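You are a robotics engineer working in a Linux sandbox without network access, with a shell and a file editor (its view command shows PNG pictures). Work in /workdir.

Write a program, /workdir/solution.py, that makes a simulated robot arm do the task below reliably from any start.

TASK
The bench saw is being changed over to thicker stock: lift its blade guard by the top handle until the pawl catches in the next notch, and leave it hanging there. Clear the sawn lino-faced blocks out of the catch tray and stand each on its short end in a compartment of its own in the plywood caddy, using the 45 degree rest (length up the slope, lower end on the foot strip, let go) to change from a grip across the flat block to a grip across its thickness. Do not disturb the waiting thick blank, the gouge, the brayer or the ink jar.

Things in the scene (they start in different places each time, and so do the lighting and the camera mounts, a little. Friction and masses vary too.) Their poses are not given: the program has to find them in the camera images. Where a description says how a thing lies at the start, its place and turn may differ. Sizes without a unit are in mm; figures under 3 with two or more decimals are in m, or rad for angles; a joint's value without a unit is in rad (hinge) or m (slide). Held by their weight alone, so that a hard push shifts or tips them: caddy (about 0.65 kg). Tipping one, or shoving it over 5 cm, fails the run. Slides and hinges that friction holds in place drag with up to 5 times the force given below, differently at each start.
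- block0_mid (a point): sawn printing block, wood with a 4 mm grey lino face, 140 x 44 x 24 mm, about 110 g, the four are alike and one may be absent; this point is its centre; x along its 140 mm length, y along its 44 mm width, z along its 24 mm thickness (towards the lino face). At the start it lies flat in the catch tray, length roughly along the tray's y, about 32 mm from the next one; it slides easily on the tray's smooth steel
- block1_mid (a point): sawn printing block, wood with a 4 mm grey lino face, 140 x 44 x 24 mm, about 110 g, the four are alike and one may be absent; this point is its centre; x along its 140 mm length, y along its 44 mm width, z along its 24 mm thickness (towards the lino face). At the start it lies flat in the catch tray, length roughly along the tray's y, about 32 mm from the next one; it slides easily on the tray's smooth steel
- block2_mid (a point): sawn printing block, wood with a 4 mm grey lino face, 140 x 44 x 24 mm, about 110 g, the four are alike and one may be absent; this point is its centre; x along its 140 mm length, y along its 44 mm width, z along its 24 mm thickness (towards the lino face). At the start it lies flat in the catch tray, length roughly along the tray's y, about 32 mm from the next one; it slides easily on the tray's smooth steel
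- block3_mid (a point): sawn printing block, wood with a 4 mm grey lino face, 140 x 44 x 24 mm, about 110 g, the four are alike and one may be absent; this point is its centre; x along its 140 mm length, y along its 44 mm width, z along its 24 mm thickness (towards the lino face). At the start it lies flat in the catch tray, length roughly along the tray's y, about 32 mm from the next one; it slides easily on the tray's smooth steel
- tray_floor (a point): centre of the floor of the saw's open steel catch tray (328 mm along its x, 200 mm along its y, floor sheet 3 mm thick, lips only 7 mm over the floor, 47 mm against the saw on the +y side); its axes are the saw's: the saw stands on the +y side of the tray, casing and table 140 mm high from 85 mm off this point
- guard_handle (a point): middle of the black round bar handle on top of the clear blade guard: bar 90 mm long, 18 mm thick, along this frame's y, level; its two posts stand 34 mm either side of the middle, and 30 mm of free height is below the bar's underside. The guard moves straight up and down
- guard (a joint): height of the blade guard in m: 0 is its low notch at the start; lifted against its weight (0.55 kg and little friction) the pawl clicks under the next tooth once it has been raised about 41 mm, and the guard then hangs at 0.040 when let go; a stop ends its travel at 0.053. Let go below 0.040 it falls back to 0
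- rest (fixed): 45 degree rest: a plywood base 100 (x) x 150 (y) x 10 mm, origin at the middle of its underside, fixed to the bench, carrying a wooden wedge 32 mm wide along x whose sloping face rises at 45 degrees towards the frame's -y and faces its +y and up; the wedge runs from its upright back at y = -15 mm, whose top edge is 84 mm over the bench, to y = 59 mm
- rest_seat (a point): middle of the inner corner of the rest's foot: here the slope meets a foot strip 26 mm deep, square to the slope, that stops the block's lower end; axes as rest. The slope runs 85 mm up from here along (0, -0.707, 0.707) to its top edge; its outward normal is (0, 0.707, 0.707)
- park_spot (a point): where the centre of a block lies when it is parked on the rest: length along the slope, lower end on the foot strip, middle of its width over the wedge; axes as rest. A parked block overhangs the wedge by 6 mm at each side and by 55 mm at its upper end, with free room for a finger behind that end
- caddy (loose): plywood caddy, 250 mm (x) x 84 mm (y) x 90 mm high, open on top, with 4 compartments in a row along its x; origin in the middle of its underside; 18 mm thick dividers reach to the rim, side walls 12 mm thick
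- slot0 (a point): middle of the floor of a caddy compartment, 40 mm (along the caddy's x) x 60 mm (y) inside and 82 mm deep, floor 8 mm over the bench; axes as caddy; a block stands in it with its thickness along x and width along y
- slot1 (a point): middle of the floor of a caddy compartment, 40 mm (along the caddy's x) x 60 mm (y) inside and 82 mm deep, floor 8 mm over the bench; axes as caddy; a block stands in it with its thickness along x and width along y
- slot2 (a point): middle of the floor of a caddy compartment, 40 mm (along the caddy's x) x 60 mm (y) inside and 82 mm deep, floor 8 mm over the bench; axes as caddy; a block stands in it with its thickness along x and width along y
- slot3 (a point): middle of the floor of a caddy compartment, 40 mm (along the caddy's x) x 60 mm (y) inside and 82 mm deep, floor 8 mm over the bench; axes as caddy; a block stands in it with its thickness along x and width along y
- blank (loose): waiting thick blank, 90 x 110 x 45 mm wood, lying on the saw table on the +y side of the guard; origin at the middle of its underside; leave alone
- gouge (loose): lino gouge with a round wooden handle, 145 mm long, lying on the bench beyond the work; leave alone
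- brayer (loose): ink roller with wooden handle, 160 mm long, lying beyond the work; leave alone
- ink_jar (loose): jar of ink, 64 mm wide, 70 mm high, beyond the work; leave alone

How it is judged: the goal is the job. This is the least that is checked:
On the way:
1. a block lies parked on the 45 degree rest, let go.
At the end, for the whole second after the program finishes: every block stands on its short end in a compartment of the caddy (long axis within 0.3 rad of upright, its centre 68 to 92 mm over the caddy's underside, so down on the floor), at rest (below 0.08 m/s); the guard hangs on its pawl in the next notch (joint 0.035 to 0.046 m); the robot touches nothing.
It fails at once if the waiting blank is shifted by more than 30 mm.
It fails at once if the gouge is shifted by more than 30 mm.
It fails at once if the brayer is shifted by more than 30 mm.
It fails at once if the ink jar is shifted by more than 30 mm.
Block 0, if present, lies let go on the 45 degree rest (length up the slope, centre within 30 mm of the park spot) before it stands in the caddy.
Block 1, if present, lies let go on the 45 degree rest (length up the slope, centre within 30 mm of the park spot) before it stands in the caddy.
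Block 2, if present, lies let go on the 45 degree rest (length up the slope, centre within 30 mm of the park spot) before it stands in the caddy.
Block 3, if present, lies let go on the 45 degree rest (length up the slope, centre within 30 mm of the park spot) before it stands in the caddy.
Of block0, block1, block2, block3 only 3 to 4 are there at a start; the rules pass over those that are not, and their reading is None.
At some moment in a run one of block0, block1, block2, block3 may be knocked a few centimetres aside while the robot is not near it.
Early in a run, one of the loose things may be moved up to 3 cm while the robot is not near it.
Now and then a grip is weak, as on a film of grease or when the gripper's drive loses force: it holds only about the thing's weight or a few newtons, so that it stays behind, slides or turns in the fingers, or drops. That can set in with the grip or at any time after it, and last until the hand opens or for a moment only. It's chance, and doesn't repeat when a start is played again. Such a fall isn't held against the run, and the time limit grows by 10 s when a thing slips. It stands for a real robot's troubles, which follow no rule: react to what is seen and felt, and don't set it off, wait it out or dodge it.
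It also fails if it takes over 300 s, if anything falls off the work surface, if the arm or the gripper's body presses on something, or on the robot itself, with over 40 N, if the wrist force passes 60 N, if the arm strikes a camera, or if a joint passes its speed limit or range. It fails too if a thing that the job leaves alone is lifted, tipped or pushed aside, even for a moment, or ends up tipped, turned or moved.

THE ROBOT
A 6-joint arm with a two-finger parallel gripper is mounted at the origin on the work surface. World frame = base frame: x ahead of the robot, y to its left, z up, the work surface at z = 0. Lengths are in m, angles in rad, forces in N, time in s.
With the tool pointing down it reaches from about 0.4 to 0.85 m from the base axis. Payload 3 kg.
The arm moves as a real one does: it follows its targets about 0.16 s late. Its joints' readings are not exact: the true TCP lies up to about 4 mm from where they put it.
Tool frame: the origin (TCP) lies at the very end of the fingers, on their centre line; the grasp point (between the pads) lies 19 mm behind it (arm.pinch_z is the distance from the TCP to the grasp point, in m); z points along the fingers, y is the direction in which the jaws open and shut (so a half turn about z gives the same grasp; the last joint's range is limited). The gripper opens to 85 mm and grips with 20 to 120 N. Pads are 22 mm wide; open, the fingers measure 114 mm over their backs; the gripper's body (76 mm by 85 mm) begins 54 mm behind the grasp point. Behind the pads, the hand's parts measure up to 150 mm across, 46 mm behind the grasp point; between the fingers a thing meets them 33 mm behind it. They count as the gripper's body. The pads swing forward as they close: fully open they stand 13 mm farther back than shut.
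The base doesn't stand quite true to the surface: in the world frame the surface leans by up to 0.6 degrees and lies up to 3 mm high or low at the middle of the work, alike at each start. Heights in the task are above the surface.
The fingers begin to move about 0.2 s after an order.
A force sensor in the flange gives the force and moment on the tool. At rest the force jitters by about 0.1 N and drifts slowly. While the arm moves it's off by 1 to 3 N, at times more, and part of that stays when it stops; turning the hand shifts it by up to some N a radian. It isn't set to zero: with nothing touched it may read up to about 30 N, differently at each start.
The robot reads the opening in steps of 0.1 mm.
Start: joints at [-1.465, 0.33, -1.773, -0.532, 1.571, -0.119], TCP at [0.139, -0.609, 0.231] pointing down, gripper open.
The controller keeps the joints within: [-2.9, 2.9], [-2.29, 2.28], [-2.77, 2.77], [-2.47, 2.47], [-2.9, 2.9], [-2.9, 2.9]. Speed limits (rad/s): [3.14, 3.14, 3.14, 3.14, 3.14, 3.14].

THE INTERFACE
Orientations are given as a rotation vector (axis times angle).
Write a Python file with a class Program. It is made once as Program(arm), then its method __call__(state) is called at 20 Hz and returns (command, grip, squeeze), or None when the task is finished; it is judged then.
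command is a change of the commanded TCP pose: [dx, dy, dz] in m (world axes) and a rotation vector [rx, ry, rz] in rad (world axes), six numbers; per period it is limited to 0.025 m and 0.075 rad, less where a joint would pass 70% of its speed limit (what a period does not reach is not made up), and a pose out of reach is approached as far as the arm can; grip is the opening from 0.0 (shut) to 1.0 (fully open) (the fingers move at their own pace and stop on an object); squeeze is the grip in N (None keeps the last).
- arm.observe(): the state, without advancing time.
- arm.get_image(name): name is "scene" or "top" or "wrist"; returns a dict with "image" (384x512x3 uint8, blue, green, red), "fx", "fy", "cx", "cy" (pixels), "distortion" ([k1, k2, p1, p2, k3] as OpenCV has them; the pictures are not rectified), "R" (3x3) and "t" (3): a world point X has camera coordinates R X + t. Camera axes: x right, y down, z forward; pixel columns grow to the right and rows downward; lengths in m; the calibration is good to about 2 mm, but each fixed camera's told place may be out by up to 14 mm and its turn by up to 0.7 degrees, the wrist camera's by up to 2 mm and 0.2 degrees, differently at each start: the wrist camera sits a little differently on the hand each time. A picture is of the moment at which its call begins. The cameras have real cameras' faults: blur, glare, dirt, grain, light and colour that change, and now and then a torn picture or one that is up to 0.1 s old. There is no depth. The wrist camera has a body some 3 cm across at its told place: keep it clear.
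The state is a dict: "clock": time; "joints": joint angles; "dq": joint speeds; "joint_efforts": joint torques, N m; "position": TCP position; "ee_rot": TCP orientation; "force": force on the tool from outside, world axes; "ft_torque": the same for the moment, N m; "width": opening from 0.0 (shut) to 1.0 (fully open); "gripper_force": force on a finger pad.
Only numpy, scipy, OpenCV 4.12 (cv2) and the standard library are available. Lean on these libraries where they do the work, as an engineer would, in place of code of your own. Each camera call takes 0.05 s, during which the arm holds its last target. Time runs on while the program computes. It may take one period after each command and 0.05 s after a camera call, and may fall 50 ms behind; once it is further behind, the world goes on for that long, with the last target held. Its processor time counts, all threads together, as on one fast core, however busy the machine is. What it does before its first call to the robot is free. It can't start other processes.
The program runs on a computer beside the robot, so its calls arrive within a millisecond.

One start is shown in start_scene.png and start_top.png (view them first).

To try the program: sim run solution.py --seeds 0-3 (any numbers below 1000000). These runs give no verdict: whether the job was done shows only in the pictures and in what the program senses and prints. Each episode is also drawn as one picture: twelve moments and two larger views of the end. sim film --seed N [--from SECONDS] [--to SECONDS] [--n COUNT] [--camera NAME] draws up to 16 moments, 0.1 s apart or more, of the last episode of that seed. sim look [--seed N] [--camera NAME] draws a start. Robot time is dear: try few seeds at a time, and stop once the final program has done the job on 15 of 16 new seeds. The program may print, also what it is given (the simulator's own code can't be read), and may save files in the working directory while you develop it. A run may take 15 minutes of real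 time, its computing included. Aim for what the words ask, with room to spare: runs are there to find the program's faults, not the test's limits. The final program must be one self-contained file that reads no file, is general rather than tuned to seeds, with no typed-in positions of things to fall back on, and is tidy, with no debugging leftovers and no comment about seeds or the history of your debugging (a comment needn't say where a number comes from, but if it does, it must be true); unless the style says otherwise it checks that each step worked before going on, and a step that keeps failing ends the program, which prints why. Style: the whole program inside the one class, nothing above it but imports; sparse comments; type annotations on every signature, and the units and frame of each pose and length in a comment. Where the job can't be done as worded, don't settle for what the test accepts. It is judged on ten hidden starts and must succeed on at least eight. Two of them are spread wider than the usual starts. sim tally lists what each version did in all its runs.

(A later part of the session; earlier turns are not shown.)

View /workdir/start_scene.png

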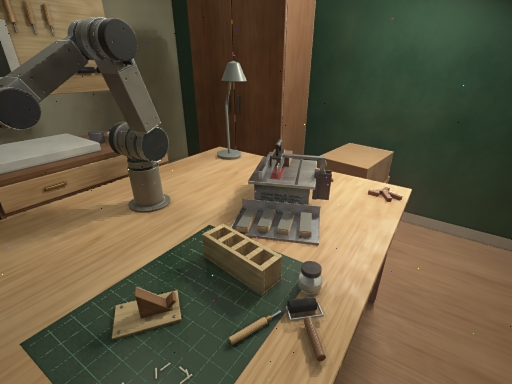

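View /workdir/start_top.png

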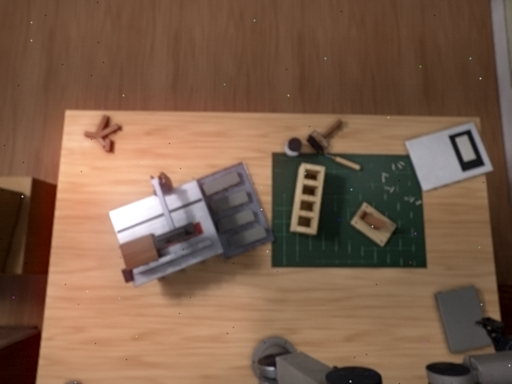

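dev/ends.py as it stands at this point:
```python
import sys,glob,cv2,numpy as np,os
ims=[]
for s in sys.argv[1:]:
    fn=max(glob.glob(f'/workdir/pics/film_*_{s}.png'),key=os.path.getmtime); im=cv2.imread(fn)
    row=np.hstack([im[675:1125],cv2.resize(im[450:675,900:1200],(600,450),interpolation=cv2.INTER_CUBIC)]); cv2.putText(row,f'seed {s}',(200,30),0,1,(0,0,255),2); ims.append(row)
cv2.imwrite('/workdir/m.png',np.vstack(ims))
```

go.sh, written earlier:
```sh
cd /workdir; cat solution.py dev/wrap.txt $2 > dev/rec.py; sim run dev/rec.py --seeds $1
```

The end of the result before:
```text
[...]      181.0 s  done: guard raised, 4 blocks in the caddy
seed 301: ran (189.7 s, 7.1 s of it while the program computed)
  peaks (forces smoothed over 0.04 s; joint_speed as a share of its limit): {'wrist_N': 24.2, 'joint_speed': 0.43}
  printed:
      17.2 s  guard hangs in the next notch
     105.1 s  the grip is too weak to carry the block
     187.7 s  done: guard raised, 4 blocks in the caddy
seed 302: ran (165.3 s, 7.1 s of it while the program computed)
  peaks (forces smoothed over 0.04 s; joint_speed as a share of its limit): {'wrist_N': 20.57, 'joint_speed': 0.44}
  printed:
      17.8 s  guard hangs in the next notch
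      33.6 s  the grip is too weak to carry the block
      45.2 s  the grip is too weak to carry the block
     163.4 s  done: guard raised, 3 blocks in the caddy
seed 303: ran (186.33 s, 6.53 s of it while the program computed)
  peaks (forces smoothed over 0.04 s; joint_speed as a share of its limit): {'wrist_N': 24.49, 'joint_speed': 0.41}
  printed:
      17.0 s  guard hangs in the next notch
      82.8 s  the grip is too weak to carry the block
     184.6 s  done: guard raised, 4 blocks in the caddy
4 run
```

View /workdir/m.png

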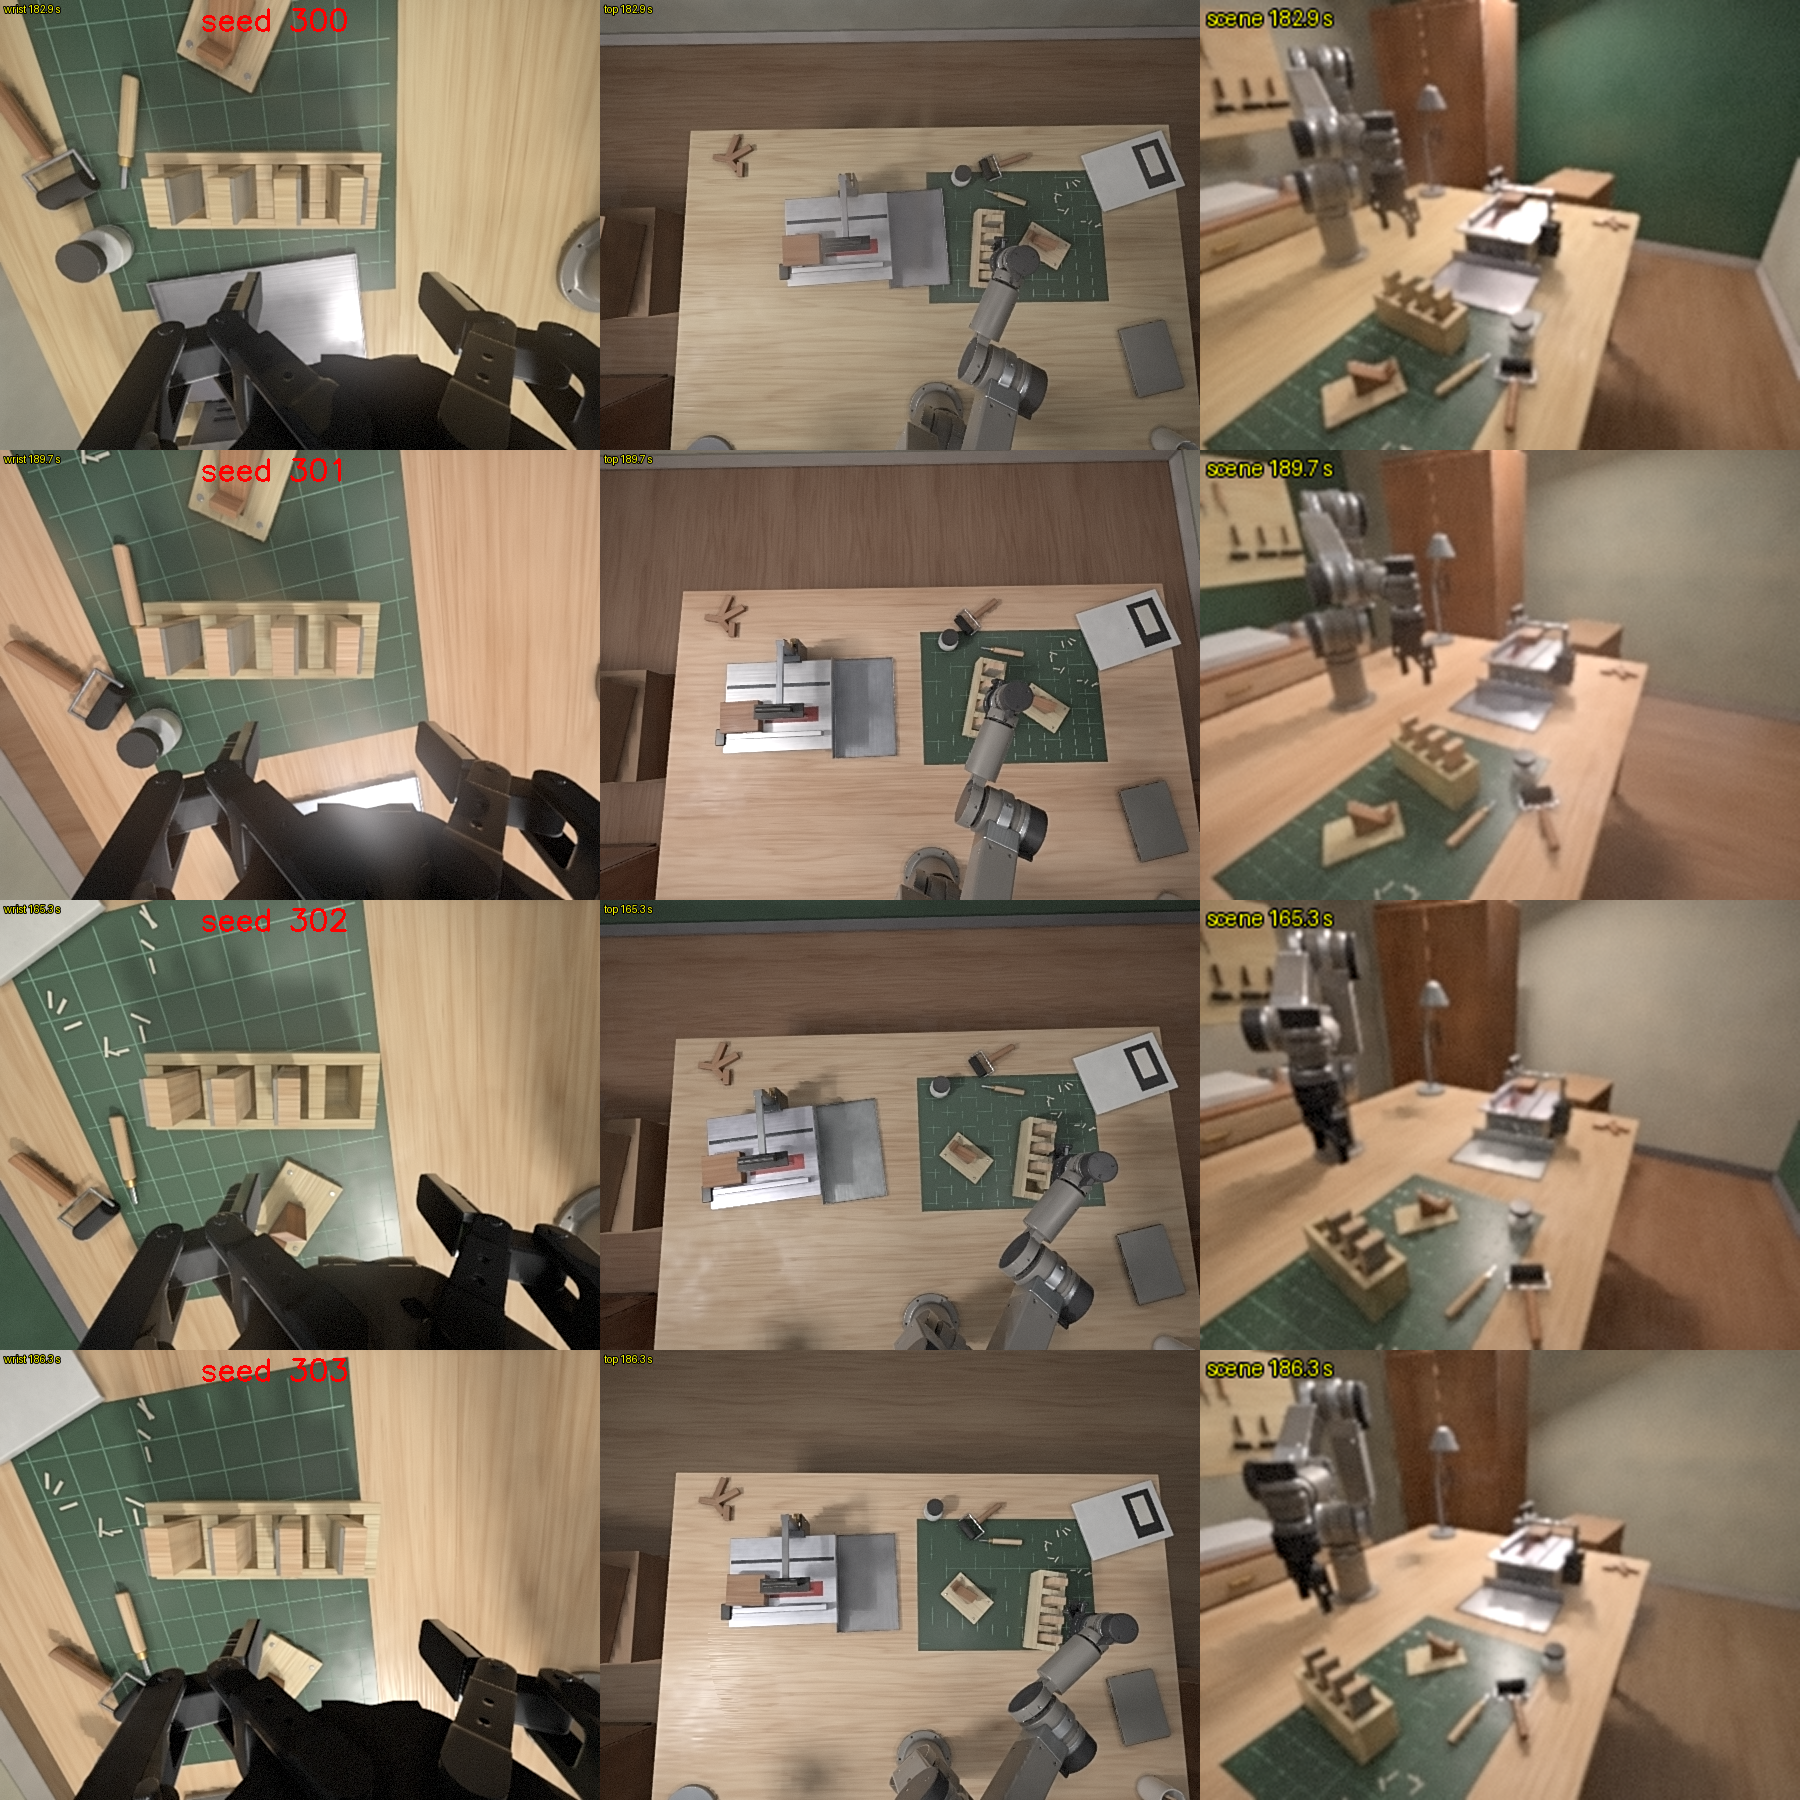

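```bash
cd /workdir && sim run solution.py --seeds 304-307 | tee dev/final_2.txt | grep -vE "let go|drawn"; python3 dev/ends.py 304 305 306 307
```

View /workdir/m.png

```text
seed 304: ran (152.31 s, 7.16 s of it while the program computed)
  peaks (forces smoothed over 0.04 s; joint_speed as a share of its limit): {'wrist_N': 21.42, 'joint_speed': 0.46}
  printed:
      18.3 s  guard hangs in the next notch
      33.6 s  the grip is too weak to carry the block
     150.4 s  done: guard raised, 3 blocks in the caddy
seed 305: ran (163.18 s, 7.63 s of it while the program computed)
  peaks (forces smoothed over 0.04 s; joint_speed as a share of its limit): {'wrist_N': 15.19, 'joint_speed': 0.52}
  printed:
      17.1 s  guard hangs in the next notch
      62.4 s  shifting a hemmed-in block by 22 mm
      74.4 s  shifting a hemmed-in block by 22 mm
     161.3 s  done: guard raised, 3 blocks in the caddy
seed 306: ran (143.4 s, 6.5 s of it while the program computed)
  peaks (forces smoothed over 0.04 s; joint_speed as a share of its limit): {'wrist_N': 17.45, 'joint_speed': 0.47}
  printed:
      17.1 s  guard hangs in the next notch
     141.4 s  done: guard raised, 3 blocks in the caddy
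seed 307: ran (139.22 s, 7.08 s of it while the program computed)
  peaks (forces smoothed over 0.04 s; joint_speed as a share of its limit): {'wrist_N': 30.9, 'joint_speed': 0.39}
  printed:
      18.3 s  guard hangs in the next notch
     137.4 s  done: guard raised, 3 blocks in the caddy
4 run
```

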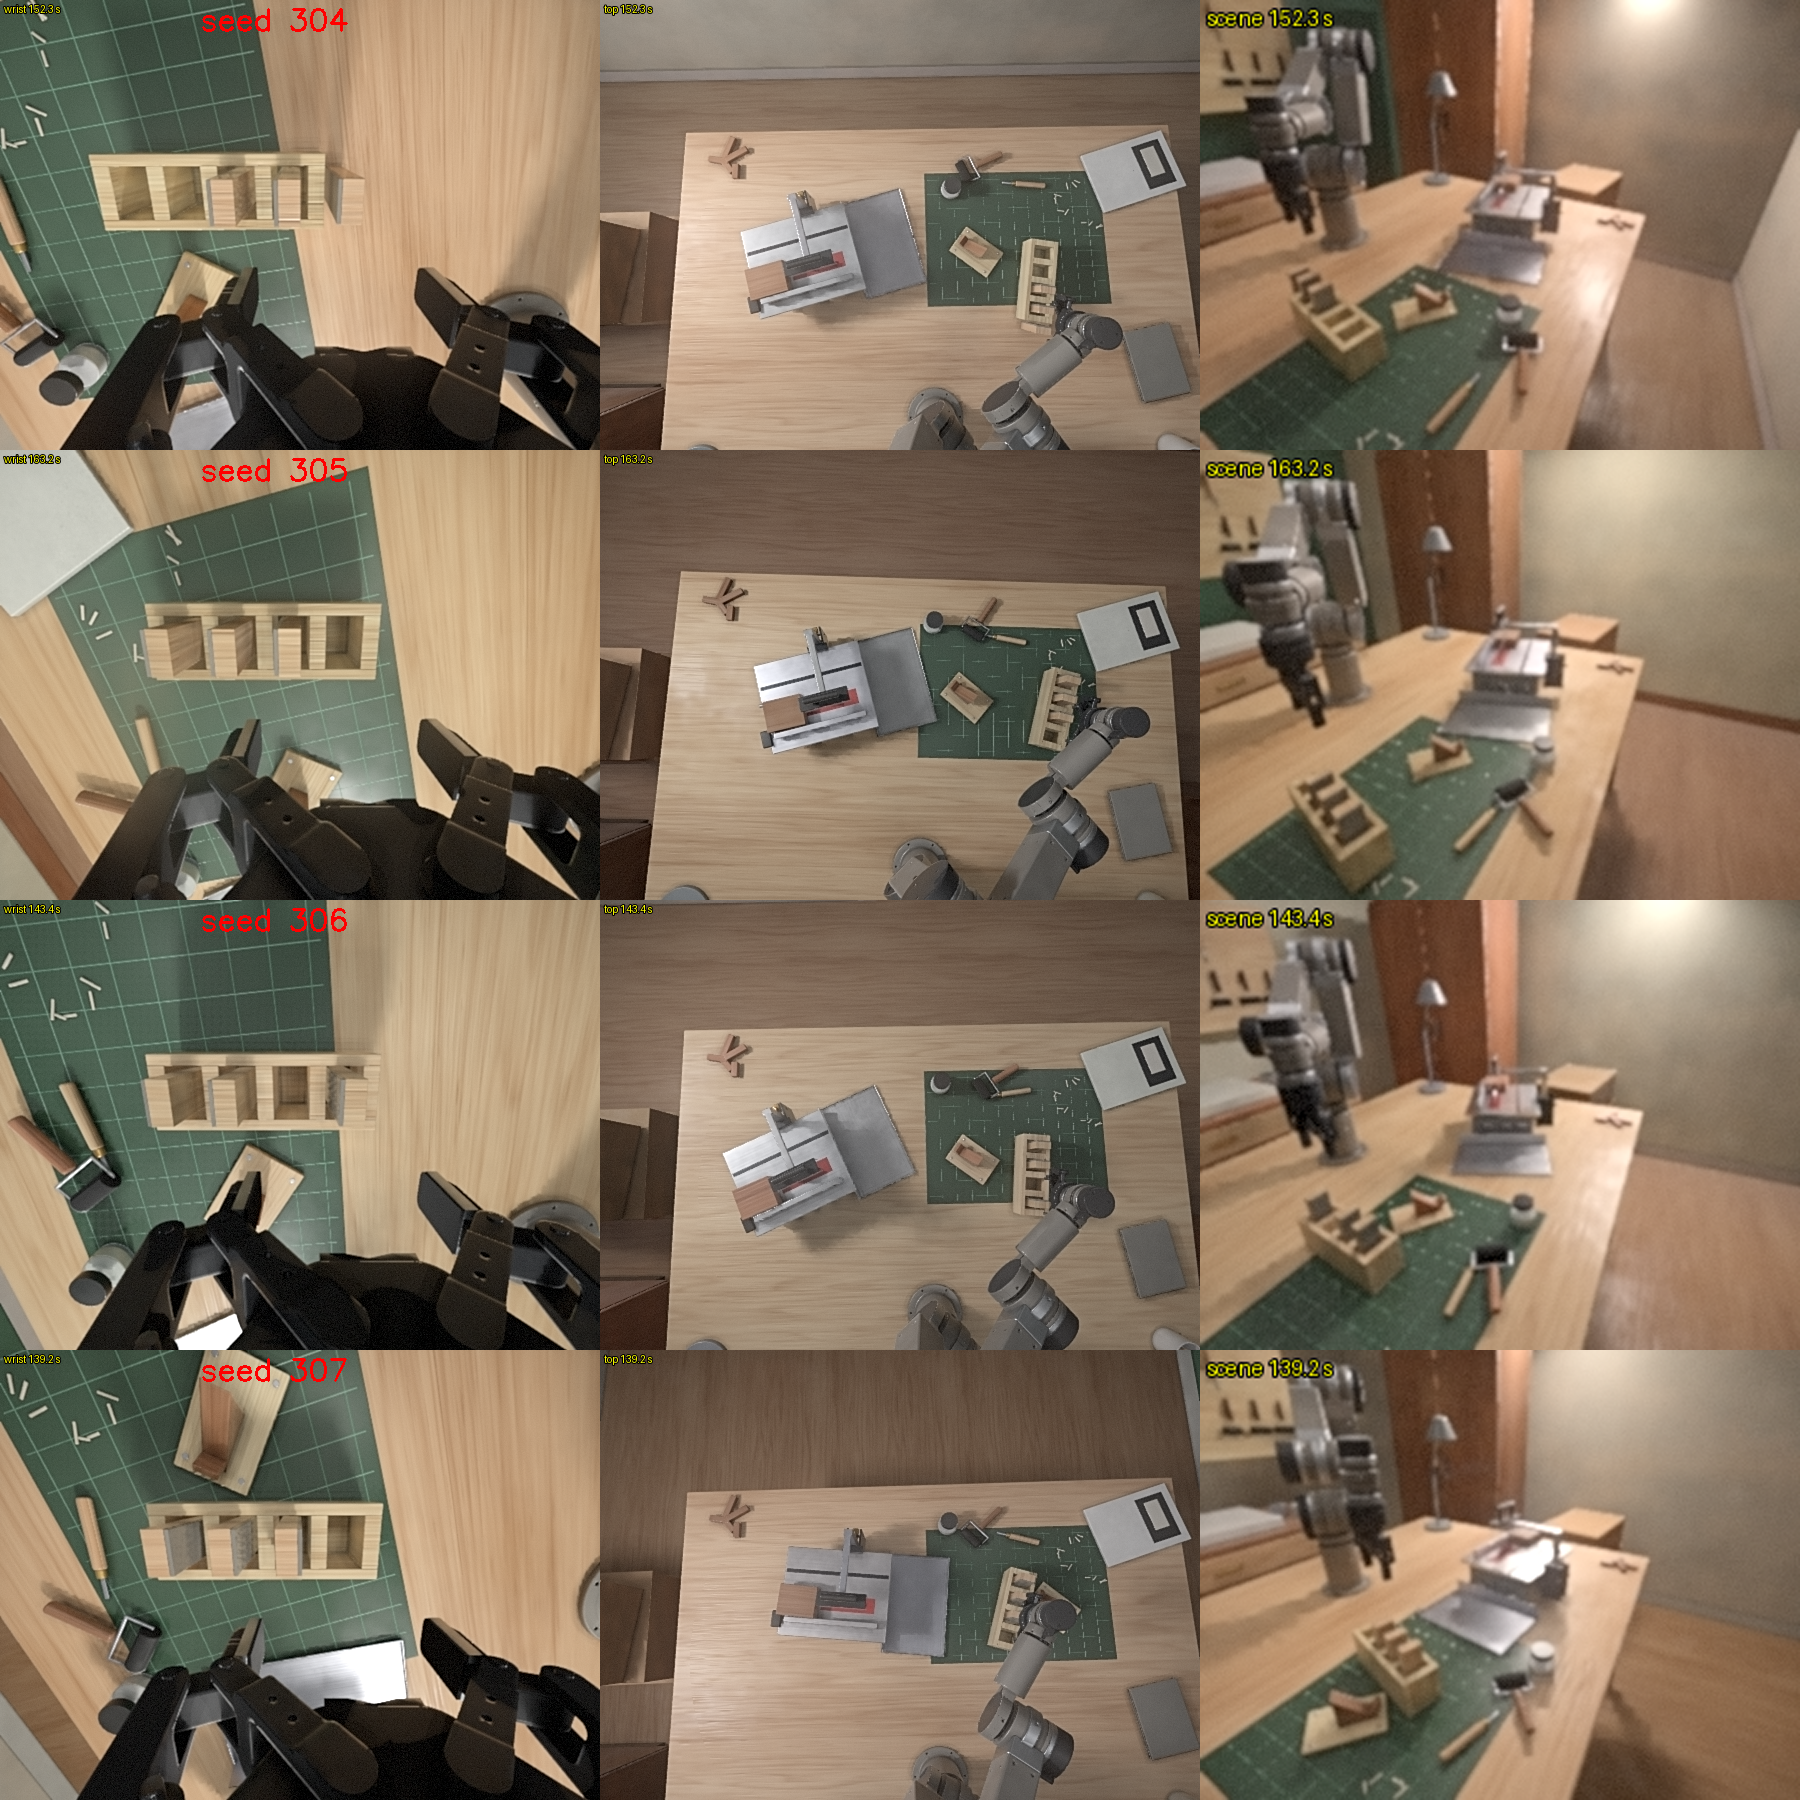

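```bash
cd /workdir; cat solution.py
```

```bash
cd /workdir; cat dev/final_2.txt | head -80; cat dev/go.sh; cat dev/cv.txt; cat dev/t20.py; cat dev/lib.py
```

```text
import itertools
from collections.abc import Callable, Generator, Iterable, Sequence
from operator import itemgetter
from typing import Any

import cv2
import numpy as np
from numpy.typing import ArrayLike
from scipy.ndimage import maximum_filter
from scipy.spatial.transform import Rotation


class Program:
    """Raises the saw's guard, then moves each block from the tray over the rest into the caddy.

    Unless a comment says otherwise, lengths are in m, angles in rad and forces in N, and poses
    (4x4) and points are in the world frame. A tool pose is that of the TCP, a block pose that of
    the block's centre. A solid is a box: (pose of its centre, half sizes). The saw frame has the
    tray's axes and lies on the bench under the tray's centre. Things are found by fitting their
    edges to wrist pictures. Each step is a generator that yields one command per period.
    """

    class Setback(Exception):
        """A step did not work and may be tried again."""

    PERIOD = 0.05  # s
    TIME_LIMIT, SLIP_TIME = 297.0, 10.0  # s: for the job, and granted on top for each slip
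    # m: shoulder height, upper arm, forearm, wrist link, sideways offset, wrist to TCP
    LINKS = (0.27552, 0.3619, 0.31484, 0.23202, 0.07419, 0.2269)
    JOINT_RANGE = np.array([2.9, 2.28, 2.77, 2.47, 2.9, 2.9])  # rad
    STROKE = 0.085  # m, jaws fully open
    LIGHT, FIRM = 20.0, 45.0  # N, squeeze while the thing gripped cannot give way, and for carrying
    CREEP = 0.017  # m/s, wherever a contact may come
    HEADROOM = 0.075  # m over the bench, kept free on the way for the things to leave alone
    HALF = np.array([0.070, 0.022, 0.012])  # m, block frame, half sizes
    SLOTS = (-0.087, -0.029, 0.029, 0.087)  # m, caddy frame, x of the compartments
    HANDLE = (-0.028, 0.205, 0.266)  # m, saw frame, guard low
    NOTCH = 0.040  # m, rise of the guard
    WORK = ((0.56, 0.0, 0.0), (0.30, 0.62))  # m, world, centre and half sizes of the area searched
    # BGR to brightness, warmth and green
    MIX = np.array([[1 / 3, 1 / 3, 1 / 3], [-1.5, 0, 1.5], [-1, 2, -1]], np.float32)
    MAT = -0.25  # the cutting mat's warmth less its green is below this
    FAINT, SEEN, SURE = 0.35, 0.42, 0.5  # least edge scores (0 to 1), for the more and the less expected
    # Spreads: expected errors of a start pose in the thing's own frame, m along x, y, z and rad about them
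    UPRIGHT = (0.02, 0.02, 0.0003, 0.001, 0.001, 0.2)
    FREE = (0.02, 0.02, 0.02, 0.2, 0.2, 0.2)
    FIXED = (1e-4,) * 6

    def __init__(self, arm: Any) -> None:
        cv2.setNumThreads(1)
        self.arm = arm
        self.down = self.pose(turn=(np.pi, 0, 0))  # turns a level frame into a tool pointing down
        self.make_block()
        self.make_fixtures()
        self.state: dict = {}
        self.target = np.eye(4)  # m, world, commanded tool pose
        self.opening = self.STROKE  # m, commanded
        self.squeeze = self.LIGHT  # N, commanded
        self.tare = np.zeros(3)  # N, world axes
        self.saw = self.rest = self.caddy = np.eye(4)  # m, world, poses once they are found
        self.eye = np.zeros(3)  # m, tool frame, the wrist camera
        self.eye_error = 0.0  # m along the tool's y, from the camera's told place to its true one
        self.first_views: list[dict] = []
        self.loose: list[np.ndarray] = []  # m, world, poses of the blocks outside the caddy and the hand
        self.stowed: dict[int, np.ndarray] = {}  # m, world, pose of the block in each filled compartment
        self.held: np.ndarray | None = None  # m, tool frame, pose of the held block
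        self.held_width = 0.0  # m
        self.missed: list[np.ndarray] = []  # m, world, points where a pick has failed
        self.clutter: list = []  # m, world, solids round the other things near a stray block
        self.sides = itertools.cycle((1, -1))  # a stray is looked at from the other side the next time
        self.slips = 0
        self.total = 3  # blocks known to be there
        self.steps = self.run()

    def __call__(self, state: dict) -> tuple | None:
        self.state = state
        busy = self.loose or self.held is not None
        if state["clock"] > self.TIME_LIMIT + (self.SLIP_TIME * self.slips if busy else 0):
            self.report("giving up: out of time")
            return None
        return next(self.steps, None)

    # ---------------------------------------------------------------- the job

    def run(self) -> Generator:
        self.target = self.chain(self.state["joints"])[0]
        self.calibrate()
        try:
            yield from self.persist(self.locate, 3)
            yield from self.persist(self.raise_guard, 5)
            yield from self.persist(self.view_caddy, 3)
            yield from self.clear_tray()
            self.report(f"done: guard raised, {len(self.stowed)} blocks in the caddy")
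        except self.Setback as why:
            self.report(f"giving up: {why}")
        yield from self.pause(4)

    def report(self, text: str) -> None:
        print(f"{self.state['clock']:6.1f} s  {text}")

    def persist(self, step: Callable[[], Generator], tries: int) -> Generator:
        for _ in range(tries):
            try:
                return (yield from step())
            except self.Setback as why:
                self.report(str(why))
                yield from self.withdraw()
        raise self.Setback(f"{step.__name__} failed {tries} times")

    def locate(self) -> Generator:
        views = yield from self.survey()
        self.saw = self.find(self.saw_model, views, *self.WORK, np.arange(0, 2 * np.pi, 0.05))
        self.rest = self.find(self.rest_model, views, *self.WORK, np.arange(0, 2 * np.pi, 0.07))
        self.caddy = self.find(self.caddy_model, views, *self.WORK, np.arange(-np.pi / 2, np.pi / 2, 0.05))
        self.first_views = views

    def raise_guard(self) -> Generator:
        low = self.saw @ self.pose(self.HANDLE)
        # m, handle frame: the two tool poses that grip the bar
        grips = [self.pose((0, 0, -0.023), (0, 0, a)) @ self.down for a in (-np.pi / 2, np.pi / 2)]
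        grip = next((g for g in grips if self.solve(low @ g) is not None), grips[0])
        hover = self.lifted(low @ grip, 0.102)
        handle, raised = self.see_guard((yield from self.look(hover, 0.055)))
        if raised:
            return
        yield from self.descend(handle @ grip, [(0.04, 0.12), (0, 0.05)], "the guard's handle")
        top = (yield from self.catch_handle()) + self.NOTCH + 0.005  # m, world, height of the TCP
        yield from self.hoist(top - 0.013, 0.05)
        yield from self.hoist(top, 0.02)
        yield from self.pause(6)
        yield from self.hoist(top, -0.02)
        yield from self.release(0.055)
        yield from self.slide(hover, 0.15, 15)
        if not self.see_guard((yield from self.look(hover, 0.055)))[1]:
            raise self.Setback("the guard did not stay up")
        self.report("guard hangs in the next notch")

    def catch_handle(self) -> Generator:
        """Grips the handle and returns the TCP's height (m, world) at that moment.

        The jaws shut while the hand rises, or they would wedge the guard against its lower stop.
        """
        yield from self.release(0.03)
        yield from self.pause(6)
        for _ in range(14):
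            self.opening = max(self.opening - 0.003, 0)
            yield from self.tick(self.lifted(self.target, 0.002))
            if self.state["gripper_force"] > 2 and self.width() > 0.012:
                self.opening = 0.0
                return self.state["position"][2]
        raise self.Setback("the jaws did not meet the guard's handle")

    def clear_tray(self) -> Generator:
        setbacks, trouble = 0, None
        while True:
            try:
                yield from self.take_stock(trouble)
                if not self.loose:
                    return
                block = yield from self.choose_block()
                if not self.is_parked(block):
                    yield from self.pick(block, self.parkings())
                    block = yield from self.park()
                yield from self.stow(block)
                setbacks, trouble = 0, None
            except self.Setback as why:
                self.report(str(why))
                yield from self.recover()
                setbacks, trouble = setbacks + 1, self.state["position"]
                if setbacks >= 6:
                    raise self.Setback(f"{setbacks} setbacks in a row, the last being: {why}") from why

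    def take_stock(self, trouble: np.ndarray | None) -> Generator:
        """Accounts for every block; `trouble` (m, world) is where the last try went wrong, if it did."""
        at_rest, at_caddy = (trouble is not None and np.linalg.norm(trouble[:2] - thing[:2, 3]) < 0.25
                             for thing in (self.rest, self.caddy))
        if at_rest:
            yield from self.check_rest()
        if any(map(self.is_parked, self.loose)):
            return
        yield from self.check_tray()
        if not self.loose or at_caddy and self.missing():
            yield from self.check_caddy()
        if self.missing() and (trouble is not None or not self.loose):
            yield from self.find_stray()
            if self.missing() and not self.loose:
                raise self.Setback("a block is missing and cannot be found")

    def missing(self) -> bool:
        return len(self.loose) + len(self.stowed) < self.total

    def choose_block(self) -> Generator:
        """Pose (m, world) of the block to move next: strays first, then the easiest in the tray."""
        for _ in range(4):
            costs = []
            for block in self.loose:
                if self.is_parked(block):
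                    return block
                if plan := self.plan_grasp(block, self.parkings()):
                    way = np.linalg.norm(block[:3, 3] - self.rest[:3, 3])
                    costs.append((plan[0] + 0.5 * way + 3 * self.in_tray(block) + 2 * self.misses(block), block))
            if costs:
                return min(costs, key=itemgetter(0))[1]
            yield from self.make_room()
        raise self.Setback("no block has room for the fingers")

    def choose_slot(self, block: np.ndarray) -> int:
        """The free compartment that is least in the way of a hand that grips the parked `block` (m, world)."""
        free = [i for i in (3, 2, 1, 0) if i not in self.stowed]
        if not free:
            raise self.Setback("no compartment is free")
        hand = block[:3, 3] + np.outer((0.1, 0.15, 0.2), (self.rest @ self.seat)[:3, 0])
        gaps = [self.distance(hand, self.bodies(self.standings(i)[:1])).min() for i in free]
        return free[np.argmax(np.minimum(gaps, 0.11))]

    def pick(self, block: np.ndarray, spots: list, by_end: bool = False) -> Generator:
        """Grips `block` so that it can be put at one of the poses `spots` (m, world), and lifts it clear."""
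        back = 0.062 if by_end else 0.09  # m from the grasp along the tool's z
        for looks in range(3):
            plan = self.plan_grasp(block, spots, by_end)
            if not plan:
                raise self.Setback("the block has no room for the fingers")
            _, tool, opening, size, depth = plan
            hover = tool @ self.pose((0, 0, -back))
            turn, shift = self.difference(hover, self.target)
            if looks and np.linalg.norm(turn) < 0.12 and np.linalg.norm(shift) < 0.025:
                break
            block = self.see_block(block, (yield from self.look(hover, opening)))
            if by_end and not self.is_parked(block):
                raise self.Setback("the block does not lie parked on the rest")
        if by_end:  # rather lift the block off the wedge than press it on
            tool = self.pose(0.002 * (self.rest @ self.seat)[:3, 2]) @ tool
        yield from self.travel(tool @ self.pose((0, 0, -depth - 0.007)), 0.2)
        self.opening = opening
        try:
            yield from self.descend(tool, [(0, 0.04 if by_end else self.CREEP)], "the block")
            self.forget(block)
            yield from self.clamp(size)
        except self.Setback:
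            self.missed.append(block[:3, 3])
            raise
        yield from self.lift(block)

    def lift(self, block: np.ndarray) -> Generator:
        """Lifts the block just gripped at the pose `block` (m, world) clear of what is round it."""
        grip = self.target
        self.held, self.held_width = np.linalg.inv(self.tool()) @ block, self.width()
        self.held[1, 3] = 0  # the jaws centre it
        rise = max(0.05, self.HEADROOM + 0.02 - self.bottom(block))
        ways = [self.lifted(grip @ self.pose((x, 0, 0)), rise) for x in (0, 0.02, -0.02, 0.04, -0.04)]
        rooms = [self.room(way, self.held_width, self.obstacles(), self.held) for way in ways]
        yield from self.slide(self.lifted(grip, 0.016), 0.06, 45)
        self.squeeze = self.FIRM
        yield from self.pause(3)
        if self.state["gripper_force"] < self.LIGHT / 2:
            self.held, self.squeeze, self.slips = None, self.LIGHT, self.slips + 1
            self.loose.append(block)
            yield from self.slide(self.lifted(grip, 0.003), self.CREEP)
            raise self.Setback("the grip is too weak to carry the block")
        if not (yield from self.slide(ways[np.argmax(np.minimum(rooms, 0.022))], 0.12, 25)):
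            raise self.Setback("the block is caught on something")

    def park(self) -> Generator:
        """Lays the held block on the rest and returns its pose (m, world) there."""
        hover = self.lifted(self.plan_place(self.held, self.parkings())[1], 0.07)
        self.see_held([(yield from self.look(hover))])
        _, tool, spot = self.plan_place(self.held, self.parkings())
        tool = self.pose(0.003 * (self.rest @ self.seat)[:3, 0]) @ tool  # meet the slope before the foot strip
        yield from self.travel(self.lifted(tool, 0.06), 0.2)
        yield from self.descend(tool, [(0.022, 0.08), (0.012, self.CREEP)], "the rest")
        gap = yield from self.touch_down(tool)
        yield from self.release(self.held_width + 0.026)
        self.loose.append(spot)
        yield from self.slide(self.target @ self.pose((0, 0, -0.06)), 0.18, 15)
        self.report(f"block let go on the rest, {1000 * gap:+.1f} mm from the expected height")
        return spot

    def stow(self, block: np.ndarray) -> Generator:
        """Takes the block parked at the pose `block` (m, world) by its end and stands it in the caddy."""
        slot = self.choose_slot(block)
        yield from self.pick(block, self.standings(slot), by_end=True)
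        for _ in range(3):
            gap = yield from self.insert(slot)
            if gap < 0.025:
                break
            self.report(f"the block was stopped {1000 * gap:.0f} mm short in compartment {slot}")
            yield from self.slide(self.lifted(self.target, 0.115 - gap), 0.07, 12)
        else:
            raise self.Setback("the block does not go into its compartment")
< truncated lines 290-1066 >
...), []
        for view in views:
            pixels = self.project(view, points)[0]
            shown = (self.sample(view["free"], pixels) > 0) & ~self.hidden(view["eye"], points, others)
            if shown.sum() > 3:
                bright, warmth, green = self.sample(view["colour"], pixels)[shown].T
                right = warmth - green > self.MAT if model["wooden"] else (warmth < 0.35) & (green < 0.2)
                holes = model["holes"][shown]
                rows.append(np.c_[right, holes, bright - bright.mean(), holes.mean() - holes])
        if not rows:
            return 0.0
        right, holes, bright, pattern = np.concatenate(rows).T
        agreement = bright @ pattern / (np.linalg.norm(bright) * np.linalg.norm(pattern) + 1e-9)
        return float(right.mean() + agreement * min(2.25 * holes.mean(), 1))  # it says less as holes are hidden

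    def woodiness(self, block: np.ndarray, views: list, axes: Sequence[int]) -> float:
        """How much warmer in colour than the tray's steel the warmest of the block's faces on `axes` looks."""
        floor = self.apply(self.saw, self.patch(-155, 155, -90, 70, 3) / 1000)
        grid, warmth = np.array(list(itertools.product((-0.5, -0.15, 0.15, 0.5), repeat=3))), [0.0]
        for view, axis, sign in itertools.product(views, axes, (-1, 1)):
            if sign * self.apply(np.linalg.inv(block), view["eye"])[axis] > self.HALF[axis] + 0.04:
                face = self.apply(block, np.where(np.arange(3) == axis, sign, grid) * self.HALF)
                face = face[face[:, 2] > block[2, 3]]  # lower down the tray's lip mirrors the bench
                wood, steel = (self.sample(view["colour"], self.project(view, p)[0])[:, 1] for p in (face, floor))
                warmth.append(np.median(wood) - np.median(steel))
        return float(max(warmth))

    def rim_through(self, block: np.ndarray, views: list) -> float:
        """Edge score of the parts of the caddy's rim that the block would hide."""
        worth = [0.5]
        for view in views:
            rim = self.apply(self.caddy, self.visible(view, self.caddy_model, self.caddy, ()))
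            rim = rim[(rim[:, 3, 2] > 0.05) & self.hidden(view["eye"], rim[:, 3], [(block, self.HALF - 0.002)])]
            if len(rim):
                worth.extend(self.match(view, rim, 2)[1])
        return float(np.mean(worth))

    def edge_maps(self, views: list, plane: np.ndarray, size: tuple[int, int]) -> np.ndarray:
        """Strength of edges in 12 directions on a level grid; `plane` maps its cells to points."""
        maps, seen = np.zeros((12, size[1], size[0]), np.float32), np.zeros(size[::-1], np.float32)
        angles, ones = np.arange(12, dtype=np.float32)[:, None, None] * np.pi / 6, np.ones((1, 3), np.float32)
        for view in views:
            flat, free = (cv2.warpPerspective(view[key], view["P"] @ plane, size,
                                              flags=cv2.INTER_LINEAR | cv2.WARP_INVERSE_MAP)
                          for key in ("colour", "free"))
            gx, gy = (cv2.Sobel(flat, -1, *axis, scale=1 / 8) for axis in ((1, 0), (0, 1)))
            c, s = cv2.transform(gy * gy - gx * gx, ones), cv2.transform(-2 * gx * gy, ones)
            power, free = np.hypot(c, s) + 1e-9, cv2.erode(free, np.ones((3, 3)))
            agree = np.maximum(np.cos(angles) * (c / power) + np.sin(angles) * (s / power), 0)
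            maps += agree * agree * (free * np.sqrt(power) / (np.sqrt(power) + 0.04))
            seen += free
        return maps / np.maximum(seen, 1)

    def search(self, shapes: list, views: list, centre: ArrayLike, half: ArrayLike, cell: float, count: int,
               ignore: Sequence = ()) -> list:
        """Best poses of `shapes` (edges, pose), slid over a level grid of `cell` m round `centre`.

        Edges that the views `ignore` also show do not count.
        """
        nx, ny = (2 * np.array(half) / cell).astype(int) + 1
        pad = int(max(np.linalg.norm(edges, axis=2).max() for edges, _ in shapes) / cell) + 2
        x0, y0 = np.array(centre[:2]) - half
        layers, best, which = {}, np.full((ny, nx), -1.0), np.zeros((ny, nx), int)
        for index, (edges, pose) in enumerate(shapes):
            total, points = np.zeros((ny, nx), np.float32), 0
            for a, b in self.apply(pose, edges) / cell:
                direction = round(np.arctan2(b[1] - a[1], b[0] - a[0]) * 12 / np.pi) % 12
                n = max(2, round(np.linalg.norm(b - a) / 3))
                cells = (a + (np.arange(n)[:, None] + 0.5) / n * (b - a)) / (1, 1, 2) + (pad, pad, 0)
                for i, j, k in cells.round().astype(int).tolist():
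                    if k not in layers:
                        plane = np.array([[cell, 0, x0 - pad * cell], [0, cell, y0 - pad * cell],
                                          [0, 0, centre[2] + 2 * k * cell], [0, 0, 1]])
                        size = (int(nx) + 2 * pad, int(ny) + 2 * pad)
                        layers[k] = self.edge_maps(views, plane, size)
                        if ignore:
                            layers[k] = np.maximum(layers[k] - self.edge_maps(ignore, plane, size), 0)
                    total += layers[k][direction, j:j + ny, i:i + nx]
                points += n
            total /= points + 6
            which[total > best] = index
            np.maximum(best, total, out=best)
        j, i = np.nonzero(best == maximum_filter(best, 7))
        return [self.pose((x0 + cell * i[n], y0 + cell * j[n], centre[2])) @ shapes[which[j[n], i[n]]][1]
                for n in np.argsort(-best[j, i])[:count]]

    # ---------------------------------------------------------------- shapes

    def make_block(self) -> None:
        """The block's model, its grips, and the shapes by which it is searched for."""
        self.corners = np.array(list(itertools.product(*zip(-self.HALF, self.HALF))))  # m, block frame
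        self.edges = self.corners[[(i, i | bit) for i in range(8) for bit in (1, 2, 4) if not i & bit]]
        ends = self.edges[self.edges[:, 0, 0] == self.edges[:, 1, 0]]  # these short edges count double
        self.block = self.model("block", 1000 * np.r_[self.edges, ends], 15, [(np.eye(4), self.HALF)])
        self.block.update(top=0.8 * self.block["points"][:, 3], holes=np.zeros(len(self.block["points"]), bool))
        self.grips = sorted(self.make_grips(), key=itemgetter(0))
        yaws = np.arange(0, 2 * np.pi, np.pi / 40)
        floors = (0, 0.01, 0.027, 0.09)  # m, world: the bench, a base or lip, another block, the caddy
        self.fallen = [s for floor in floors for s in self.lying(yaws[:40], 0, floor)]
        self.fallen += [s for pitch in (0.17, 0.35, 0.55, 0.78) for s in self.lying(yaws, pitch, 0.003)]
        self.on_end = self.lying(yaws[:20:2], np.pi / 2, 0.002)
        along = self.lying(np.pi / 2 + np.arange(-0.48, 0.5, 0.04), 0, 0.003)  # saw frame
        across = self.lying(np.arange(-1.04, 1.06, 0.08), 0, 0.003)
        self.tray_shapes = [along[:len(along) // 2], along[len(along) // 2:], across]

    def lying(self, yaws: np.ndarray, pitch: float, floor: float) -> list:
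        """Search shapes of a block on its face, then on its side, one end raised by `pitch`, `floor` m high."""
        shapes = []
        for roll in (0, np.pi / 2):
            tilt = self.pose(turn=(0, -pitch, 0)) @ self.pose(turn=(roll, 0, 0))
            tilt[2, 3] = floor - self.bottom(tilt)
            up = np.argmax(tilt[2, :3] * (0.7, 1, 1))
            outline = self.edges[(self.edges[:, :, up] > 0).all(1)]
            shapes += [(outline, self.pose(turn=(0, 0, yaw)) @ tilt) for yaw in yaws]
        return shapes

    def make_grips(self) -> Generator:
        """(effort, tool pose, size gripped, depth, whether by an end), in m and the block frame."""
        alongs, leans = (0, -0.015, 0.015, -0.032, 0.032, -0.05, 0.05), (0, -0.25, 0.25, -0.55, 0.55)
        for quarter, flip in itertools.product(range(4), (0, np.pi)):
            roll, spin = self.pose(turn=(quarter * np.pi / 2, 0, 0)), self.down @ self.pose(turn=(0, 0, flip))
            size, top, depths = (0.024, 0.022, (0.03, 0.02)) if quarter % 2 else (0.044, 0.012, (0.0195, 0.0145, 0.011))
            for along, lean, depth in itertools.product(alongs, leans, depths):
                grip = roll @ self.pose((along, 0, top), (0, lean, 0)) @ spin @ self.pose((0, 0, depth))
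                effort = 30 * abs(along) + 2 * abs(lean) + 100 * max(0.019 - depth, 0) + 0.3 * (depth < 1.3 * top)
                yield effort, grip, size, depth + 0.012 * abs(lean), False
            if quarter == 1:
                for end, lean in itertools.product((-np.pi / 2, np.pi / 2), (0, -0.3, 0.3)):
                    pads = roll @ self.pose(turn=(0, end, 0)) @ spin @ self.pose((0, 0, -0.052), (0, lean, 0))
                    yield 0.5 + 3 * abs(lean), pads @ self.pose((0, 0, 0.015)), size, 0.033 + 0.02 * abs(lean), True

    def make_fixtures(self) -> None:
        """Models of the other things. Lengths here are in mm, each thing in its own frame."""
        ring, solid = self.ring, self.solid
        rim = ring(-125, 125, -42, 42, 90)
        for x in self.SLOTS:
            rim += ring(1000 * x - 20, 1000 * x + 20, -30, 30, 90)
        self.caddy_model = self.model("caddy", rim + ring(-125, 125, -42, 42, 0), 16,
                                      [solid(-125, 125, -42, 42, 0, 90)], rim, self.patch(-116, 116, -20, 20, 90))
        self.caddy_model["holes"].reshape(9, -1)[1::2] = True

        # The seat frame (m, rest frame) has its origin in the inner corner, x up the slope and z out of it.
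        self.seat = self.pose((0, 0.0451, 0.0239), (0, 0, -np.pi / 2)) @ self.pose(turn=(0, -np.pi / 4, 0))
        wedge = np.array(ring(0, 85, -16, 16, 0) + ring(-8, 0, -16, 16, 26))  # seat frame
        wedge, base = list(self.apply(self.seat, wedge / 1000) * 1000), ring(-50, 50, -75, 75, 10)
        solids = [solid(-50, 50, -75, 75, 0, 10), solid(-16, 16, -15, 22, 10, 47), solid(-16, 16, -15, -2, 10, 71)]
        solids += [(self.seat @ p, h) for p, h in (solid(0, 75, -16, 16, -10, 0), solid(-8, 0, -16, 16, 0, 26))]
        self.rest_model = self.model("rest", base + wedge + ring(-50, 50, -75, 75, 0), 22, solids,
                                     base + wedge[:4], self.patch(-42, 42, -67, 67, 10))

        lips = [ring(-164, 164, -102, 102, 10)[i] for i in (0, 1, 3)]
        table, groove = ring(-134, 132, 85, 400, 140), ring(53, 64, 90, 397, 140)
        steel = np.r_[self.patch(-150, 150, -80, 20, 3), self.patch(20, 125, 95, 300, 140)]
        self.saw_model = self.model("saw", lips + table + groove, 30, [solid(-134, 132, 85, 400, 130, 140)],
                                    lips + table[:2] + table[3:], steel, wooden=False)
        self.saw_solids = [
            solid(-134, 132, 85, 420, 115, 140), solid(-134, 132, 103, 420, 0, 140),  # table, casing
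            solid(-110, 17, 105, 420, 140, 186), solid(-8, 197, 170, 240, 140, 275),  # fence and blank, guard's arm
            solid(-48, -8, 138, 270, 140, 268), solid(-37, -19, 159, 249, 140, 315),  # raised guard, handle
            solid(-165, 165, -102, 102, -10, 3), solid(-165, 165, 99, 103, 0, 50),  # tray's floor, back, lips
            solid(-165, -161, -102, 102, 0, 10), solid(161, 165, -102, 102, 0, 10), solid(-165, 165, -103, -99, 0, 10)]

        guard = ring(-19, 19, -66, 66, -41) + ring(-9, 9, -45, 45, 0)[1::2] + ring(25, 135, -9, 9, -46)[::2]
        self.guard_model = self.model("guard", guard, 15, [solid(-8, 8, -45, 45, -4, 0)])  # handle frame
        pads = [((-11, y, -14), end) for y in (-42.5, 42.5) for end in ((9, y, -14), (-11, y, -42))]  # tool frame
        self.fingers = self.model("fingers", pads, 5, [])

    @staticmethod
    def model(name: str, edges: ArrayLike, piece: float, solids: list, outline: ArrayLike = (), top: ArrayLike = (),
              wooden: bool = True) -> dict:
        """A model (m, own frame) from `edges`, cut into pieces about `piece` long, `outline` and `top` (all mm).

        The outline's edges serve the search, and the top's points the test of colour.
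        """
        points = []
        for a, b in np.array(edges, float):
            n = max(1, round(np.linalg.norm(b - a) / piece))
            points.append(a + ((np.arange(n)[:, None] + np.linspace(0.15, 0.85, 7)) / n)[..., None] * (b - a))
        return {"name": name, "points": np.concatenate(points) / 1000, "solids": solids, "wooden": wooden,
                "outline": np.array(outline) / 1000, "top": np.array(top) / 1000, "holes": np.zeros(len(top), bool)}

    @staticmethod
    def ring(x0: float, x1: float, y0: float, y1: float, z: float) -> list:
        """The edges of a level rectangle, in mm."""
        corners = [(x0, y0, z), (x1, y0, z), (x1, y1, z), (x0, y1, z)]
        return [(corners[i], corners[(i + 1) % 4]) for i in range(4)]

    @staticmethod
    def patch(x0: float, x1: float, y0: float, y1: float, z: float) -> np.ndarray:
        """9 x 5 points spread over a level rectangle, in mm."""
        return np.mgrid[x0:x1:9j, y0:y1:5j, z:z:1j].reshape(3, -1).T

    def solid(self, *limits: float) -> tuple[np.ndarray, np.ndarray]:
        """A solid (in m) from its x, y and z limits in mm."""
        low, high = np.reshape(limits, (3, 2)).T / 1000
        return self.pose((low + high) / 2), (high - low) / 2

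    # ---------------------------------------------------------------- geometry (m, rad; any one frame)

    @staticmethod
    def placed(model: dict, pose: np.ndarray) -> list:
        return [(pose @ box, half) for box, half in model["solids"]]

    @staticmethod
    def distance(points: np.ndarray, solids: list) -> np.ndarray:
        """Signed distance (m) of each point from the nearest solid."""
        boxes, halves = (np.array(part) for part in zip(*solids))
        out = np.abs((points - boxes[:, None, :3, 3]) @ boxes[:, :3, :3]) - halves[:, None]
        return (np.linalg.norm(np.maximum(out, 0), axis=2) + np.minimum(out.max(2), 0)).min(0)

    @staticmethod
    def pose(shift: ArrayLike = (0, 0, 0), turn: ArrayLike = (0, 0, 0)) -> np.ndarray:
        pose = np.eye(4)
        pose[:3, :3], pose[:3, 3] = cv2.Rodrigues(np.array(turn, float))[0], shift
        return pose

    def lifted(self, pose: np.ndarray, height: float) -> np.ndarray:
        return self.pose((0, 0, height)) @ pose

    @staticmethod
    def apply(pose: np.ndarray, points: ArrayLike) -> np.ndarray:
        return np.asarray(points) @ pose[:3, :3].T + pose[:3, 3]

    @staticmethod
    def yaw(pose: np.ndarray) -> float:
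        return float(np.arctan2(pose[1, 0], pose[0, 0]))

    @staticmethod
    def difference(a: np.ndarray, b: np.ndarray) -> tuple[np.ndarray, np.ndarray]:
        """Rotation vector (rad) and shift (m), world axes, that take pose b to pose a."""
        return Rotation.from_matrix(a[:3, :3] @ b[:3, :3].T).as_rotvec(), a[:3, 3] - b[:3, 3]
```

```text
seed 304: ran (152.31 s, 7.16 s of it while the program computed)
  peaks (forces smoothed over 0.04 s; joint_speed as a share of its limit): {'wrist_N': 21.42, 'joint_speed': 0.46}
  printed:
      18.3 s  guard hangs in the next notch
      33.6 s  the grip is too weak to carry the block
      51.8 s  block let go on the rest, -4.5 mm from the expected height
      71.0 s  block stands in compartment 1, let go -3.3 mm from the expected height
      87.2 s  block let go on the rest, -5.1 mm from the expected height
     106.5 s  block stands in compartment 0, let go -8.2 mm from the expected height
     123.8 s  block let go on the rest, -4.7 mm from the expected height
     142.9 s  block stands in compartment 2, let go -2.0 mm from the expected height
     150.4 s  done: guard raised, 3 blocks in the caddy
seed 305: ran (163.18 s, 7.63 s of it while the program computed)
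  peaks (forces smoothed over 0.04 s; joint_speed as a share of its limit): {'wrist_N': 15.19, 'joint_speed': 0.52}
  printed:
      17.1 s  guard hangs in the next notch
      39.1 s  block let go on the rest, -3.8 mm from the expected height
      58.6 s  block stands in compartment 3, let go -1.1 mm from the expected height
      62.4 s  shifting a hemmed-in block by 22 mm
      74.4 s  shifting a hemmed-in block by 22 mm
      99.1 s  block let go on the rest, -4.6 mm from the expected height
     118.2 s  block stands in compartment 2, let go -1.5 mm from the expected height
     134.8 s  block let go on the rest, -3.1 mm from the expected height
     154.0 s  block stands in compartment 1, let go -1.9 mm from the expected height
     161.3 s  done: guard raised, 3 blocks in the caddy
seed 306: ran (143.4 s, 6.5 s of it while the program computed)
  peaks (forces smoothed over 0.04 s; joint_speed as a share of its limit): {'wrist_N': 17.45, 'joint_speed': 0.47}
  printed:
      17.1 s  guard hangs in the next notch
      38.6 s  block let go on the rest, -5.5 mm from the expected height
      57.8 s  block stands in compartment 3, let go -2.7 mm from the expected height
      75.1 s  block let go on the rest, -4.1 mm from the expected height
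      97.4 s  block stands in compartment 0, let go -3.2 mm from the expected height
     114.4 s  block let go on the rest, -3.0 mm from the expected height
     133.8 s  block stands in compartment 2, let go -2.0 mm from the expected height
     141.4 s  done: guard raised, 3 blocks in the caddy
seed 307: ran (139.22 s, 7.08 s of it while the program computed)
  peaks (forces smoothed over 0.04 s; joint_speed as a share of its limit): {'wrist_N': 30.9, 'joint_speed': 0.39}
  printed:
      18.3 s  guard hangs in the next notch
      38.0 s  block let go on the rest, +0.4 mm from the expected height
      57.8 s  block stands in compartment 3, let go -1.7 mm from the expected height
      75.0 s  block let go on the rest, -2.2 mm from the expected height
      94.5 s  block stands in compartment 2, let go -2.3 mm from the expected height
     111.5 s  block let go on the rest, -1.8 mm from the expected height
     131.1 s  block stands in compartment 1, let go -2.9 mm from the expected height
     137.4 s  done: guard raised, 3 blocks in the caddy
seed 304 drawn, picture: /workdir/pics/film_125_304.png
seed 305 drawn, picture: /workdir/pics/film_125_305.png
seed 306 drawn, picture: /workdir/pics/film_125_306.png
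seed 307 drawn, picture: /workdir/pics/film_125_307.png
4 run
cd /workdir; cat solution.py dev/wrap.txt $2 > dev/rec.py; sim run dev/rec.py --seeds $1

Rec = Program
class Program(Rec):
    def raise_guard(s):
        yield from s.pause(1)
    def clear_tray(s):
        yield from s.check_tray(); print(len(s.loose))
from lib import *
P=mk(); ims=[]
for k in sys.argv[1:]:
    rec=load(k); m=P.caddy_model
    for ids in dict.fromkeys(tuple(x[2]) for x in rec['fits'] if x[0]=='find' and x[1]=='caddy' and len(x[2])<4):
        restore(P,rec,ids[0]); V=[view(P,*rec['shots'][i][:2]) for i in ids]
        others=P.bodies(P.stowed.values())+([(P.target@P.held,P.HALF)] if P.held is not None else [])
        F=[x for x in rec['fits'] if tuple(x[2])==ids and x[0]=='find']; T=max(F[-9:],key=lambda x:x[5])[4]
        L=sorted([(round(x[5]+.4*P.likeness(m,x[4],V,others),2),round(x[5],2),int(1000*(np.linalg.inv(T)@x[4])[0,3])) for x in F[:-9]],reverse=True)
        print(k,ids,'moved',f(np.linalg.inv(P.caddy)@T)[[0,1,5]],L[:3])
        if len(ids)==2: ims+=[draw(P,v,[(m,T)])[:600:2,::2] for v in V]
if ims: cv2.imwrite('m.png',grid(ims,4))
import sys,pickle,time,os; sys.path.insert(0,'/workdir')
os.environ['OMP_NUM_THREADS']='1'; os.environ['OPENBLAS_NUM_THREADS']='1'
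import numpy as np,cv2
from solution import Program,Rotation
np.set_printoptions(precision=3,suppress=True,linewidth=170)
class Arm:
    def get_image(s,n): return s.shot
def mk():
    P=Program(Arm()); P.eye=np.array([.072,-.021,-.142]); return P
def view(P,shot,st):
    P.expose=lambda:(shot['image'].astype(np.float32),shot); P.state=st; v=P.snap(); v['image']=shot['image']; return v
def f(T): return np.r_[T[:3,3]*1000,Rotation.from_matrix(T[:3,:3]).as_euler('xyz')].round(2)
def draw(P,v,items,k=2):
    im=cv2.resize(v['image'],None,fx=k,fy=k,interpolation=cv2.INTER_CUBIC)
    for m,T in items:
        pts=P.visible(v,m,T,())
        if len(pts):
            for s in (P.project(v,P.apply(T,pts))[0]+.5)*k-.5: cv2.line(im,tuple((s[2]*16).astype(int)),tuple((s[-3]*16).astype(int)),(255,0,255),1,cv2.LINE_AA,4)
    return im
def load(k): return pickle.load(open(f'/workdir/data/r_{k}.pkl','rb'))
def restore(P,rec,i):
    for k,v in rec['shots'][i][2].items(): setattr(P,k,v.copy() if v is not None else v)
    P.state=rec['shots'][i][1]; P.first_views=[view(P,*rec['shots'][j][:2]) for j in (1,2,3,4)]; P.state=rec['shots'][i][1]
def grid(ims,n):
    ims=ims+[ims[0]*0]*(-len(ims)%n); return np.vstack([np.hstack(ims[i:i+n]) for i in range(0,len(ims),n)])
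```

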